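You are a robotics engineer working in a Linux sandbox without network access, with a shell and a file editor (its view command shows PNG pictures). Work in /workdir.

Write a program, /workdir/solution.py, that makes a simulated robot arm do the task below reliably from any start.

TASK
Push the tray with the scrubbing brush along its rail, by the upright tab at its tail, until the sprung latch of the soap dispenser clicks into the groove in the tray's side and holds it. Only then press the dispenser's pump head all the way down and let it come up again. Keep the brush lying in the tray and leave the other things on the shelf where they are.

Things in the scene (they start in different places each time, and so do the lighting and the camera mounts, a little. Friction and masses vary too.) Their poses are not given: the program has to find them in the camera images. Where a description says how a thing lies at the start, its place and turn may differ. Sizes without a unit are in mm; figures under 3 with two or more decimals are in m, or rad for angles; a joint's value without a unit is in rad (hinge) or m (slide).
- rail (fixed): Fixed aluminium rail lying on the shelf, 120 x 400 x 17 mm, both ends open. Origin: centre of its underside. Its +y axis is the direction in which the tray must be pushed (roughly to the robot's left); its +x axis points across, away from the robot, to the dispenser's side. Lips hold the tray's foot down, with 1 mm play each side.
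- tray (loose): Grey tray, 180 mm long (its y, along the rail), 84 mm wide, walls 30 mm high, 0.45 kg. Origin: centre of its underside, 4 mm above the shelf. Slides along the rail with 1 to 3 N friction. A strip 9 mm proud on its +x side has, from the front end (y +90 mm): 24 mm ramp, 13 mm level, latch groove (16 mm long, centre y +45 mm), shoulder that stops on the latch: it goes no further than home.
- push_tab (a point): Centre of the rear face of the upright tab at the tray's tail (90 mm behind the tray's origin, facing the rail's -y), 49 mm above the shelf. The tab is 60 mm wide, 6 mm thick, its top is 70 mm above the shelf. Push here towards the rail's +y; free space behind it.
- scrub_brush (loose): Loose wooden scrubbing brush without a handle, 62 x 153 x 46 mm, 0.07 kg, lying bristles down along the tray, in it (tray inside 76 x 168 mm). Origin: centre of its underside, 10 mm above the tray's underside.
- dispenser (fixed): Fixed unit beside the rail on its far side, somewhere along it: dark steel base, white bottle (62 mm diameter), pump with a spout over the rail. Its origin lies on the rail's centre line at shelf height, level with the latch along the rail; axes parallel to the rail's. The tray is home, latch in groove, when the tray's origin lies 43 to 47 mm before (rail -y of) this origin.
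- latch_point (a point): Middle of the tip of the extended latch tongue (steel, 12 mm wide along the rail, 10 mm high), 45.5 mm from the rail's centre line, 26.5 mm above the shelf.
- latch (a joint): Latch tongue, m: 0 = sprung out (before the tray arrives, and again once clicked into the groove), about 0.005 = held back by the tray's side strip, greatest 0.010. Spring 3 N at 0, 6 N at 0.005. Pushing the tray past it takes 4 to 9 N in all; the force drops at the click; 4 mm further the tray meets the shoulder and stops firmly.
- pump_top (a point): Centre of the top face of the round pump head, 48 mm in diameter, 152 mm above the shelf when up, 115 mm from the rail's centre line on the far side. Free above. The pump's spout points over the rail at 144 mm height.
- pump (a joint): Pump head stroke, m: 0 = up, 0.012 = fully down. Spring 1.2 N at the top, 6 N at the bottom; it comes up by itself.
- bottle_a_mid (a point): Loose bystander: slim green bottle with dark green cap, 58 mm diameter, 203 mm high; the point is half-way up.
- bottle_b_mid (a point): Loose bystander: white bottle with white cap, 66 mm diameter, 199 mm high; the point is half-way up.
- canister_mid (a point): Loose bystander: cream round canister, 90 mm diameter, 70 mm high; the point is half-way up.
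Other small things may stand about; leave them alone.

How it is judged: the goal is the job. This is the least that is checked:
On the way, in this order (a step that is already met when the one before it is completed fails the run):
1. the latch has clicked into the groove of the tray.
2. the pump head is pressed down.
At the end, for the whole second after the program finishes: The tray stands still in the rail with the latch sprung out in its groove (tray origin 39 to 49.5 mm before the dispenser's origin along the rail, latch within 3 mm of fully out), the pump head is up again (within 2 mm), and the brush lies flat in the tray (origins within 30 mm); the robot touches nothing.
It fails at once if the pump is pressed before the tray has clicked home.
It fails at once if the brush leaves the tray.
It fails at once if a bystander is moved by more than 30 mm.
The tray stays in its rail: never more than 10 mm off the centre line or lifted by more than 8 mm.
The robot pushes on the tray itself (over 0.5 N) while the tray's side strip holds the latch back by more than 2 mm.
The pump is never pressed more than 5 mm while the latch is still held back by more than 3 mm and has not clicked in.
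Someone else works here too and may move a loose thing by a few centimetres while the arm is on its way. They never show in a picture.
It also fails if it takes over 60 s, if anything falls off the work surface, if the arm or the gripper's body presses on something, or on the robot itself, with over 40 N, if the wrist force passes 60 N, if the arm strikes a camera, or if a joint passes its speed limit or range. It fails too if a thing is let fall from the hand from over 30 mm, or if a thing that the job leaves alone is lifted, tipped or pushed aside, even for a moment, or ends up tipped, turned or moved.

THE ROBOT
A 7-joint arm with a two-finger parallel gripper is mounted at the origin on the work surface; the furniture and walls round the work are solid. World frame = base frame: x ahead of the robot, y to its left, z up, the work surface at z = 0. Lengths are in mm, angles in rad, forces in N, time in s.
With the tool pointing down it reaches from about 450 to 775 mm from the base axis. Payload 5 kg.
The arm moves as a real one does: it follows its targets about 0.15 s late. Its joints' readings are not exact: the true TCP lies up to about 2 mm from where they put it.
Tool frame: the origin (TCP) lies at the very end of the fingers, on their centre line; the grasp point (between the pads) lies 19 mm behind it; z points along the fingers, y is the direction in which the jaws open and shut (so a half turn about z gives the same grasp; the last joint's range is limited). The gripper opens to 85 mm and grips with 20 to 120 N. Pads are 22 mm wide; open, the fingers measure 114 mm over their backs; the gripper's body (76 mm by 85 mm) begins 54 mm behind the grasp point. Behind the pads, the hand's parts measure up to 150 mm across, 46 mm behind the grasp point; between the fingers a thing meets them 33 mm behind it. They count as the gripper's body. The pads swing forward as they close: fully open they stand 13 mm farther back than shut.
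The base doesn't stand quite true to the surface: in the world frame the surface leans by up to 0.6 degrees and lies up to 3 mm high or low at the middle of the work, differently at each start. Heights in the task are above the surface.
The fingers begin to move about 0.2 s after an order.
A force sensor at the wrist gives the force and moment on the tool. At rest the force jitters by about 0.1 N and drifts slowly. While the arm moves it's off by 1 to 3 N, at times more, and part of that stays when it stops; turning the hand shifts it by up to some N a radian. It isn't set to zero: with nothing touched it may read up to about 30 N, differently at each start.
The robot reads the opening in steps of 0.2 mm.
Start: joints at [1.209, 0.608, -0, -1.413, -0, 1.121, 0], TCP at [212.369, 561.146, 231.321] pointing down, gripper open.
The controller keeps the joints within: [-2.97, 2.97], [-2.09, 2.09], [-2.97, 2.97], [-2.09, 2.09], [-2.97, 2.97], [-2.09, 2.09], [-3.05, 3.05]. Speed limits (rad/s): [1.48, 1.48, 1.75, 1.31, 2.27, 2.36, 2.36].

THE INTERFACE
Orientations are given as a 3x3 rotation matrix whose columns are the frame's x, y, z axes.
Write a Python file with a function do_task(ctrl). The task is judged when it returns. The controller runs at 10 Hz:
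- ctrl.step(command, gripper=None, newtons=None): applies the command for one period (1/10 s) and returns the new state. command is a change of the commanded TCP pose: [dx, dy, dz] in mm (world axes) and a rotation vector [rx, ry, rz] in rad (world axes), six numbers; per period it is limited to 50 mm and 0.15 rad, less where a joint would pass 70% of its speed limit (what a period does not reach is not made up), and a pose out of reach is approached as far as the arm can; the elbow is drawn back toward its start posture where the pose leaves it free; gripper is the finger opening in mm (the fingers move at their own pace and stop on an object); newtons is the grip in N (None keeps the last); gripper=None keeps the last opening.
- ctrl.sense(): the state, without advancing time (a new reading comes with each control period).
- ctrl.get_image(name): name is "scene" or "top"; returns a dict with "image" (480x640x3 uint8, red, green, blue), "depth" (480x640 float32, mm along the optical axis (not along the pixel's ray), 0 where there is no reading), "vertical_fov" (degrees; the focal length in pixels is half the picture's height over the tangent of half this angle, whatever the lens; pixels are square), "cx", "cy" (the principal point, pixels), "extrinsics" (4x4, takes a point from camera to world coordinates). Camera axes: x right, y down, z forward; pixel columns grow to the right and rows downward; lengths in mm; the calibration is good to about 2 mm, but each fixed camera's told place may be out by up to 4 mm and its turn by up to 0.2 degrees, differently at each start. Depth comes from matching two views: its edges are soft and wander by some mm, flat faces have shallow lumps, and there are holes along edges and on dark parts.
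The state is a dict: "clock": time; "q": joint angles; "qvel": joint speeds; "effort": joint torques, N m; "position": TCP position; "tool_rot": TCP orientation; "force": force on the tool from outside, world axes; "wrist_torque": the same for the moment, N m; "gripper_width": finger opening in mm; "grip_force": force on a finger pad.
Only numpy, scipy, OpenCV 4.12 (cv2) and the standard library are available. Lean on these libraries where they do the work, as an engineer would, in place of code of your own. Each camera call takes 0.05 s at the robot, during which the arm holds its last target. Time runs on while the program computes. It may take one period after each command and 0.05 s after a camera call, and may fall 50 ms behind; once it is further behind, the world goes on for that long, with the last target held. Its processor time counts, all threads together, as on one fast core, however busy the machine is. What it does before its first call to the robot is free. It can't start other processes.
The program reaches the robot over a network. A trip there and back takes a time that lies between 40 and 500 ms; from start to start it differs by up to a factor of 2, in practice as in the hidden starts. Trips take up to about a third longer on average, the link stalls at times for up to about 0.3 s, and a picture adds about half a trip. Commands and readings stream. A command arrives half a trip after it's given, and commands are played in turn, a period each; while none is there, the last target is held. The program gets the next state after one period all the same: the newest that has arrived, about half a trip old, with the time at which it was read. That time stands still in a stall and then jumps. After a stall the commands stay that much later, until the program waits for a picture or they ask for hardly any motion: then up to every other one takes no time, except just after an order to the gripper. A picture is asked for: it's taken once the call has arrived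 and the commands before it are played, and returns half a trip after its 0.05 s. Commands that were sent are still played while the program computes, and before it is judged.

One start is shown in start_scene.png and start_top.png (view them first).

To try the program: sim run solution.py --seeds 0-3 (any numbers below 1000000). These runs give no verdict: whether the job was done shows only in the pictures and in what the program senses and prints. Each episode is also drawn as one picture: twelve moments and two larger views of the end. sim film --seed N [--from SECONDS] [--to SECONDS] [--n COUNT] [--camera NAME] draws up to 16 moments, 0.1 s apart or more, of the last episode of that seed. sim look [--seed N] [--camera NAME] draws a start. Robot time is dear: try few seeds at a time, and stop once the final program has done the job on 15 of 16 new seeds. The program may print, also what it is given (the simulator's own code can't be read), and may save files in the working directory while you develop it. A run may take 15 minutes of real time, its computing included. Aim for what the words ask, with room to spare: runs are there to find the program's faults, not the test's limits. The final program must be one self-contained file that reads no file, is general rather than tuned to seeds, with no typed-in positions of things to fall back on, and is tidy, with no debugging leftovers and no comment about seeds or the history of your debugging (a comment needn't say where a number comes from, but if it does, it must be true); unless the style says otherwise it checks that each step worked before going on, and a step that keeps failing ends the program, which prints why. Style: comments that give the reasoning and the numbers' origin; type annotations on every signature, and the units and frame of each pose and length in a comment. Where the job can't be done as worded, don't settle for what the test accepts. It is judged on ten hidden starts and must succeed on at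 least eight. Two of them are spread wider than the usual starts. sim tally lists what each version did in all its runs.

View /workdir/start_scene.png

View /workdir/start_top.png

```bash
cd /workdir; ls -la; sim --help; sim run --help; sim look --help; sim film --help; nproc; python3 -V
```

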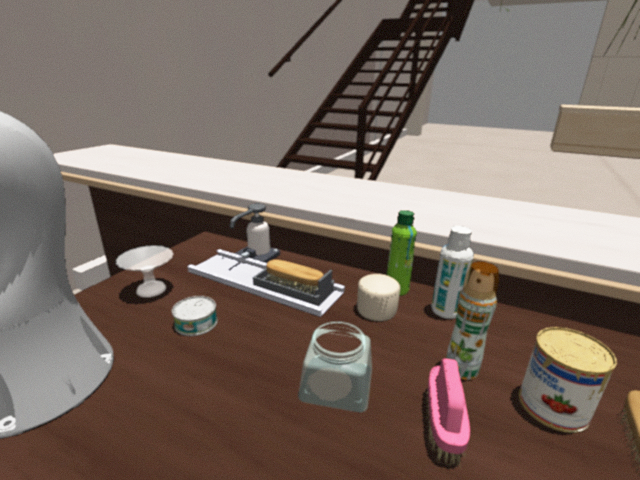

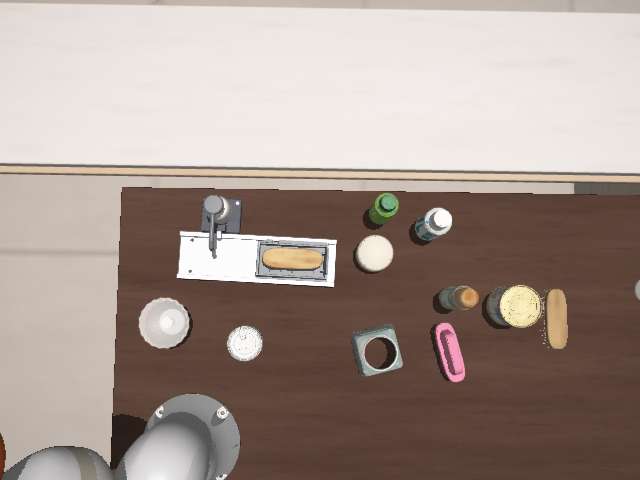

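```text
total 844
drwxr-xr-x  3 agent agent   4096 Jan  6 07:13 .
drwxr-xr-x 23 root  root    4096 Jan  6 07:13 ..
drwxr-xr-x  2 agent agent   4096 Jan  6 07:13 pics
-rw-r--r--  1 agent agent 523455 Jan  1  1970 start_scene.png
-rw-r--r--  1 agent agent 327179 Jan  1  1970 start_top.png
usage: sim [-h] {run,look,film,tally} ...

positional arguments:
  {run,look,film,tally}

options:
  -h, --help            show this help message and exit
usage: sim run [-h] [--seeds SEEDS] [--film] program

positional arguments:
  program

options:
  -h, --help     show this help message and exit
  --seeds SEEDS
  --film
usage: sim look [-h] [--seed SEED] [--camera CAMERA]

options:
  -h, --help       show this help message and exit
  --seed SEED
  --camera CAMERA
usage: sim film [-h] [--seed SEED] [--from START] [--to STOP] [--n N]
                [--camera CAMERA]

options:
  -h, --help       show this help message and exit
  --seed SEED
  --from START
  --to STOP
  --n N
  --camera CAMERA
4
Python 3.13.15
```

```bash
cd /workdir; mkdir -p data; cat > cap.py <<'E'
import pickle, time, os
def do_task(ctrl):
    s=ctrl.sense()
    d={'s':s}
    for n in ('top','scene'):
        d[n]=[ctrl.get_image(n) for _ in range(3)]
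    print(s, ctrl.sense()['clock'])
    k=len(os.listdir('/workdir/data'))
    pickle.dump(d,open(f'/workdir/data/c{k}.pkl','wb'))
    for n in ('top','scene'):
        print({a:b for a,b in d[n][0].items() if a not in('image','depth')})
E
sim run cap.py --seeds 0-3; ls data pics
```

```text
seed 0: ran (3.15 s, 0.05 s of it while the program computed)
  peaks (forces smoothed over 0.04 s; joint_speed as a share of its limit): {'wrist_N': 0.03, 'joint_speed': 0.0}
  printed:
    {'clock': 0.0, 'q': array([ 1.20899322e+00,  6.07796518e-01,  1.27138135e-05, -1.41319715e+00,
            9.67087605e-09,  1.12058314e+00,  1.24435557e-05]), 'qvel': array([-0.00060553, -0.00028676, -0.00057583,  0.00040601,  0.00032397,
            0.00170591,  0.00020117]), 'effort': array([-1.91356956e-01, -5.84813883e+01, -5.92696793e-01,  2.38018695e+01,
           -6.60804922e-01,  2.72596397e-02,  5.47341210e-02]), 'position': array([212.3680072 , 561.15341446, 231.3242095 ]), 'tool_rot': array([[ 3.53963062e-01,  9.35259403e-01, -1.19195006e-06],
           [ 9.35259403e-01, -3.53963062e-01,  1.73873286e-05],
           [ 1.58397563e-05, -7.26925459e-06, -1.00000000e+00]]), 'force': array([  7.70933593,  15.12888343, -25.36075227]), 'wrist_torque': array([ 0.36976875, -0.45897276, -0.16395912]), 'grip_force': 0.0, 'gripper_width': 85.481} 1.7
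    {'vertical_fov': 41.538149991481696, 'cx': 315.42020429541475, 'cy': 245.43927239351135, 'extrinsics': array([[ 4.10590437e-03, -9.97725323e-01,  6.72853740e-02,
             3.92870005e+02],
           [-9.99983473e-01, -3.82578896e-03,  4.29142281e-03,
            -2.85986464e+02],
           [-4.02424157e-03, -6.73018822e-02, -9.97724542e-01,
             1.63607575e+03],
           [ 0.00000000e+00,  0.00000000e+00,  0.00000000e+00,
             1.00000000e+00]])}
    {'vertical_fov': 64.71412023263318, 'cx': 315.3815147936484, 'cy': 245.51808469981708, 'extrinsics': array([[ 4.37435988e-01, -3.83425860e-01,  8.13409101e-01,
            -2.05012323e+02],
           [-8.98622602e-01, -1.52614751e-01,  4.11322449e-01,
            -6.52817362e+02],
           [-3.35734366e-02, -9.10875045e-01, -4.11314328e-01,
             4.54130376e+02],
           [ 0.00000000e+00,  0.00000000e+00,  0.00000000e+00,
             1.00000000e+00]])}
seed 1: ran (2.72 s)
  peaks (forces smoothed over 0.04 s; joint_speed as a share of its limit): {'wrist_N': 0.03, 'joint_speed': 0.0}
  printed:
    {'clock': 0.0, 'q': array([ 1.20900154e+00,  6.07803824e-01,  1.65095897e-06, -1.41320511e+00,
            2.17643693e-06,  1.12060463e+00, -3.33094525e-06]), 'qvel': array([-7.43069367e-04,  1.32289177e-04,  6.40635815e-04,  3.58755475e-04,
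            3.74243518e-04,  6.79633355e-05,  1.31715470e-04]), 'effort': array([-5.00959055e-01, -5.81217171e+01, -7.09590839e-01,  2.39952436e+01,
           -6.24242298e-01,  2.62402776e-02,  5.38346982e-02]), 'position': array([212.36470599, 561.14275111, 231.31695852]), 'tool_rot': array([[ 3.53949905e-01,  9.35264382e-01, -1.01156232e-05],
           [ 9.35264382e-01, -3.53949905e-01, -1.85290088e-05],
           [-2.09099458e-05, -2.90244117e-06, -1.00000000e+00]]), 'force': array([  2.3390119 , -14.20068246,  -6.53361982]), 'wrist_torque': array([-0.15455031,  0.04403759, -0.17280334]), 'grip_force': 0.0, 'gripper_width': 85.481} 1.3583
    {'vertical_fov': 41.538149991481696, 'cx': 315.42020429541475, 'cy': 245.43927239351135, 'extrinsics': array([[-1.93262074e-02, -9.99099291e-01,  3.77770365e-02,
             4.08339500e+02],
           [-9.99793363e-01,  1.90738197e-02, -7.03004262e-03,
            -2.87432723e+02],
           [ 6.30315822e-03, -3.79050944e-02, -9.99261464e-01,
             1.63097874e+03],
           [ 0.00000000e+00,  0.00000000e+00,  0.00000000e+00,
             1.00000000e+00]])}
    {'vertical_fov': 64.71412023263318, 'cx': 315.3815147936484, 'cy': 245.51808469981708, 'extrinsics': array([[ 4.47200731e-01, -3.77762705e-01,  8.10744624e-01,
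            -1.85969766e+02],
           [-8.94406097e-01, -1.81757460e-01,  4.08658732e-01,
            -6.32231764e+02],
           [-7.01714415e-03, -9.07887418e-01, -4.19155336e-01,
             4.63537094e+02],
           [ 0.00000000e+00,  0.00000000e+00,  0.00000000e+00,
             1.00000000e+00]])}
seed 2: ran (2.54 s)
  peaks (forces smoothed over 0.04 s; joint_speed as a share of its limit): {'wrist_N': 0.04, 'joint_speed': 0.0}
  printed:
    {'clock': 0.0, 'q': array([ 1.20901228e+00,  6.07804013e-01,  6.60656603e-06, -1.41319791e+00,
           -6.41866554e-06,  1.12061094e+00,  1.97454775e-06]), 'qvel': array([ 3.74704431e-04,  4.65822120e-04,  4.27287677e-04, -2.17180488e-04,
            3.86049887e-04,  5.82699194e-04,  7.66419582e-05]), 'effort': array([-1.15065069e-01, -5.85439308e+01, -6.17343718e-01,  2.37719824e+01,
           -6.40661099e-01,  3.68479139e-02, -9.54189826e-03]), 'position': array([212.35875244, 561.14660366, 231.31943853]), 'tool_rot': array([[ 3.53937519e-01,  9.35269070e-01, -5.27592202e-06],
           [ 9.35269069e-01, -3.53937519e-01, -1.96101138e-05],
           [-2.02080797e-05,  2.00634836e-06, -1.00000000e+00]]), 'force': array([ -0.57362184,  -5.59396895, -21.7047991 ]), 'wrist_torque': array([ 0.19603478,  0.29785447, -0.08367825]), 'grip_force': 0.0, 'gripper_width': 85.481} 1.1917
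    {'vertical_fov': 41.538149991481696, 'cx': 315.42020429541475, 'cy': 245.43927239351135, 'extrinsics': array([[-2.90837839e-02, -9.97371129e-01,  6.63699103e-02,
             3.76439268e+02],
           [-9.99515232e-01,  2.97558129e-02,  9.15932646e-03,
            -3.06388663e+02],
           [-1.11101384e-02, -6.60713484e-02, -9.97753046e-01,
             1.65622284e+03],
           [ 0.00000000e+00,  0.00000000e+00,  0.00000000e+00,
             1.00000000e+00]])}
    {'vertical_fov': 64.71412023263318, 'cx': 315.3815147936484, 'cy': 245.51808469981708, 'extrinsics': array([[ 4.45923152e-01, -3.74855012e-01,  8.12795339e-01,
            -2.09927219e+02],
           [-8.95068693e-01, -1.84581057e-01,  4.05933330e-01,
            -6.55398088e+02],
           [-2.13952069e-03, -9.08522731e-01, -4.17829952e-01,
             4.59581437e+02],
           [ 0.00000000e+00,  0.00000000e+00,  0.00000000e+00,
             1.00000000e+00]])}
seed 3: ran (3.13 s)
  peaks (forces smoothed over 0.04 s; joint_speed as a share of its limit): {'wrist_N': 0.03, 'joint_speed': 0.0}
  printed:
    {'clock': 0.0, 'q': array([ 1.20900431e+00,  6.07802706e-01, -1.38113095e-06, -1.41319873e+00,
            1.28919664e-05,  1.12060023e+00,  4.60886372e-06]), 'qvel': array([ 7.32201122e-05,  2.96065482e-04, -7.75652517e-05, -3.04317196e-04,
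           -1.88100505e-06, -4.14717156e-04,  7.08572566e-05]), 'effort': array([  0.47641596, -58.4861465 ,  -0.33118571,  23.73196705,
            -0.61925032,   0.06861948,   0.06606141]), 'position': array([212.36364116, 561.14794892, 231.31992919]), 'tool_rot': array([[ 3.53961427e-01,  9.35260022e-01, -1.33068558e-05],
           [ 9.35260022e-01, -3.53961427e-01, -4.59582270e-06],
           [-9.00840289e-06, -1.08186263e-05, -1.00000000e+00]]), 'force': array([ 7.07338494, -0.16123636,  0.40118675]), 'wrist_torque': array([-0.00242566, -0.09670188, -0.05583963]), 'grip_force': 0.0, 'gripper_width': 85.481} 1.7417
    {'vertical_fov': 41.538149991481696, 'cx': 315.42020429541475, 'cy': 245.43927239351135, 'extrinsics': array([[-1.25399099e-02, -9.97953921e-01,  6.26954661e-02,
             3.78448656e+02],
           [-9.99900689e-01,  1.29182620e-02,  5.63303368e-03,
            -3.00197753e+02],
           [-6.43142451e-03, -6.26186020e-02, -9.98016807e-01,
             1.64903203e+03],
           [ 0.00000000e+00,  0.00000000e+00,  0.00000000e+00,
             1.00000000e+00]])}
    {'vertical_fov': 64.71412023263318, 'cx': 315.3815147936484, 'cy': 245.51808469981708, 'extrinsics': array([[ 4.76372776e-01, -3.42822964e-01,  8.09655108e-01,
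            -2.04799357e+02],
           [-8.78852469e-01, -2.13115833e-01,  4.26848895e-01,
            -6.42302076e+02],
           [ 2.62167198e-02, -9.14906584e-01, -4.02813389e-01,
             4.57813078e+02],
           [ 0.00000000e+00,  0.00000000e+00,  0.00000000e+00,
             1.00000000e+00]])}
4 run
data:
c0.pkl
c1.pkl
c2.pkl
c3.pkl

pics:
```

```bash
cd /workdir; cat > v.py <<'E'
import pickle, numpy as np, cv2, sys
def cloud(d):
    h,w=d['depth'].shape; f=h/2/np.tan(np.radians(d['vertical_fov'])/2)
    v,u=np.mgrid[:h,:w]; z=d['depth']
    P=np.stack([(u-d['cx'])/f*z,(v-d['cy'])/f*z,z],-1)
    E=d['extrinsics']; return P@E[:3,:3].T+E[:3,3], z>0
if __name__=='__main__':
  rows=[]
  for k in range(4):
    D=pickle.load(open(f'data/c{k}.pkl','rb'))
    d=D['top'][0]; P,ok=cloud(d)
    zz=cv2.applyColorMap(np.clip((P[...,2]+10)*1.4,0,255).astype(np.uint8),cv2.COLORMAP_TURBO); zz[~ok]=0
    rows.append(np.hstack([d['image'][...,::-1],zz,D['scene'][0]['image'][...,::-1]]))
  cv2.imwrite('o.png',np.vstack(rows))
E
python3 v.py; ls pics
```

View /workdir/o.png

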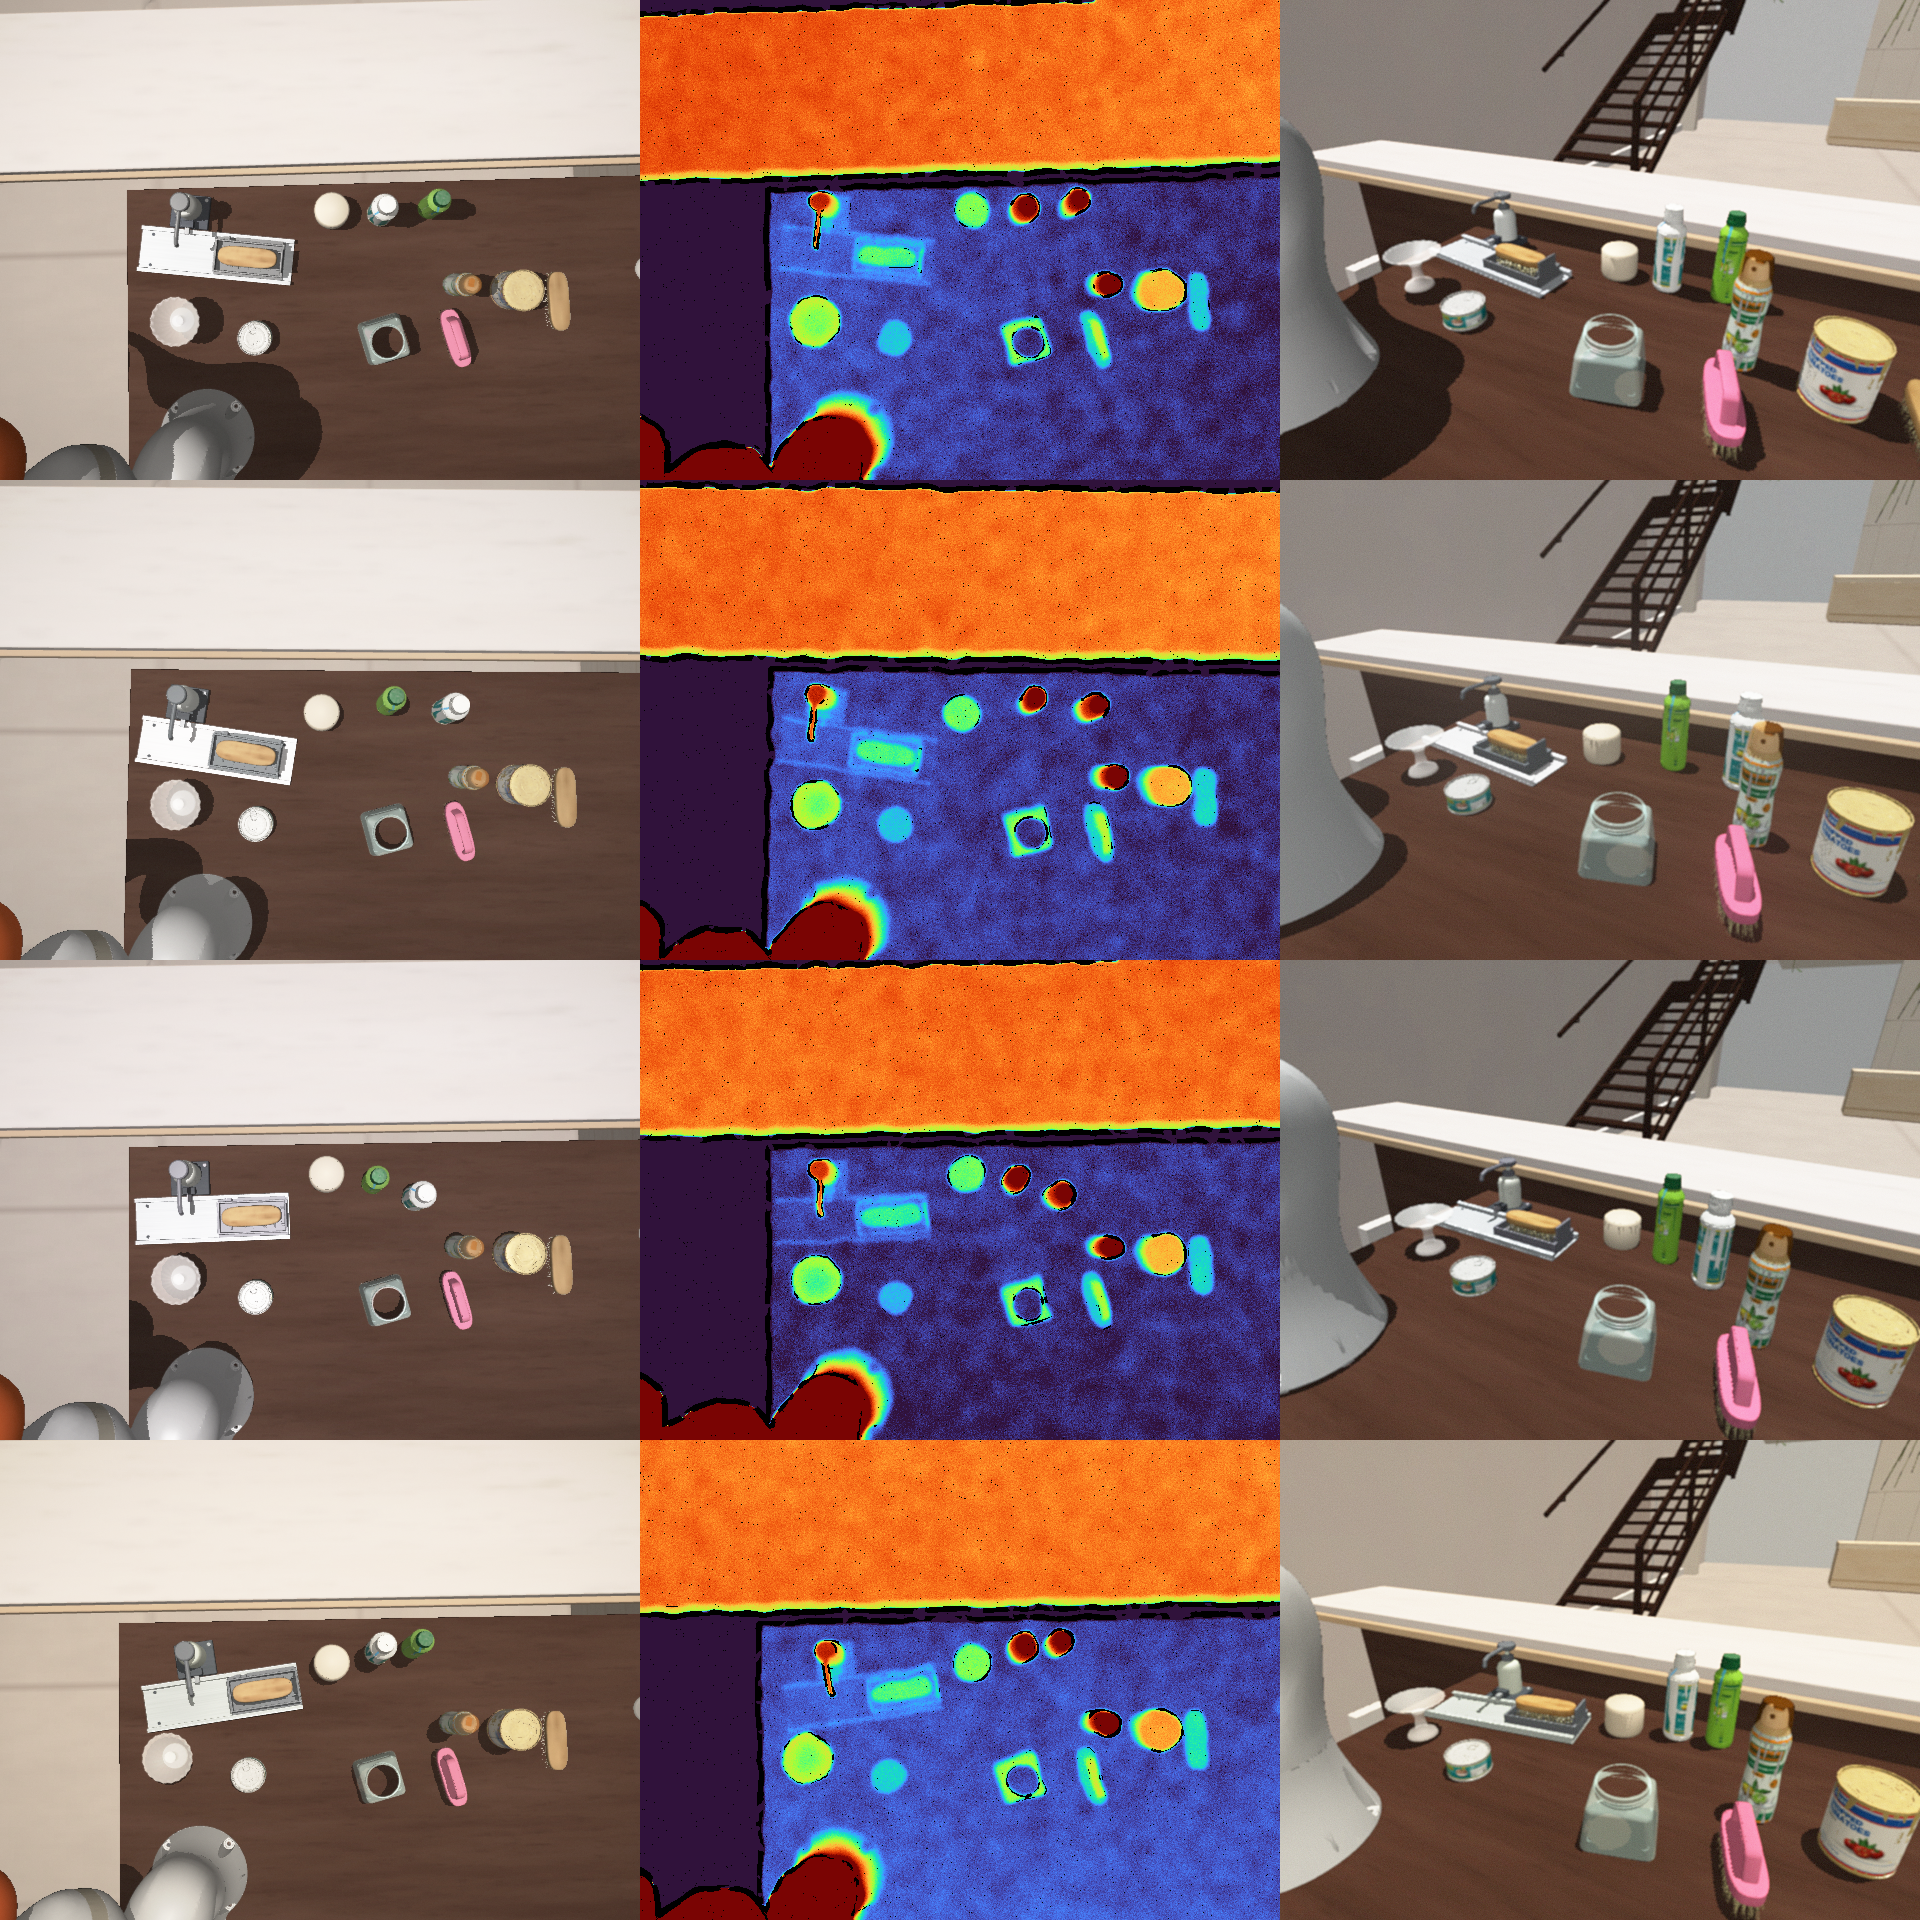

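```bash
cd /workdir; cat > v2.py <<'E'
from v import *
rows=[]
for k in range(4):
    D=pickle.load(open(f'data/c{k}.pkl','rb'))
    d=D['top'][0]; P,ok=cloud(d)
    zz=cv2.applyColorMap(np.clip((P[...,2]+10)*1.4,0,255).astype(np.uint8),cv2.COLORMAP_TURBO); zz[~ok]=0
    c=lambda a:cv2.resize(a[180:310,125:315],None,fx=4,fy=4,interpolation=cv2.INTER_CUBIC)
    s=cv2.resize(D['scene'][0]['image'][180:310,130:320,::-1],None,fx=4,fy=4,interpolation=cv2.INTER_CUBIC)
    rows.append(np.hstack([c(d['image'][...,::-1]),c(zz),s]))
    a=[x['depth'] for x in D['top']]
    m=(a[0]>0)&(a[1]>0); m[:200]=0; m[:,:300]=0
    print(np.std((a[0]-a[1])[m]), np.median(np.abs(a[0]-a[1])[m]), np.median(P[380:460,300:600,2]),np.std(P[380:460,300:600,2][ok[380:460,300:600]]), np.median(P[50:100,200:400,2]),P[160,200],P[195,160],P[250,135])
cv2.imwrite('o.png',np.vstack(rows))
E
python3 v2.py
```

View /workdir/o.png

```text
6.0400815 3.968628 -1.2351643906193885 4.903701359020777 134.03850234087918 [695.45032569 -16.58408572 130.50274658] [631.31372259 113.82301574   7.5141953 ] [488.17698957 181.03462561   8.38374321]
6.024627 3.8729248 -0.648568871618977 4.466515692874591 131.21667068614408 [ 6.99623236e+02 -6.47941385e-01  1.30199373e+02] [633.00744129 126.08027898   3.24856665] [489.15774488 186.85137328   6.78508296]
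5.9883914 3.9421387 -5.392471712077622 4.362533538609333 132.07936047280748 [686.03166405 -13.34408351 126.8193524 ] [619.81332516 115.33105568   2.27536016] [476.63111267 183.07731919  -7.27340576]
5.910494 3.8546143 7.607126276731947 4.236195511013115 130.04535067277357 [676.02721124 -24.98272785 118.82529513] [607.64321758  99.23517195   3.03048924] [467.0213867  164.87482779   2.67141543]
```

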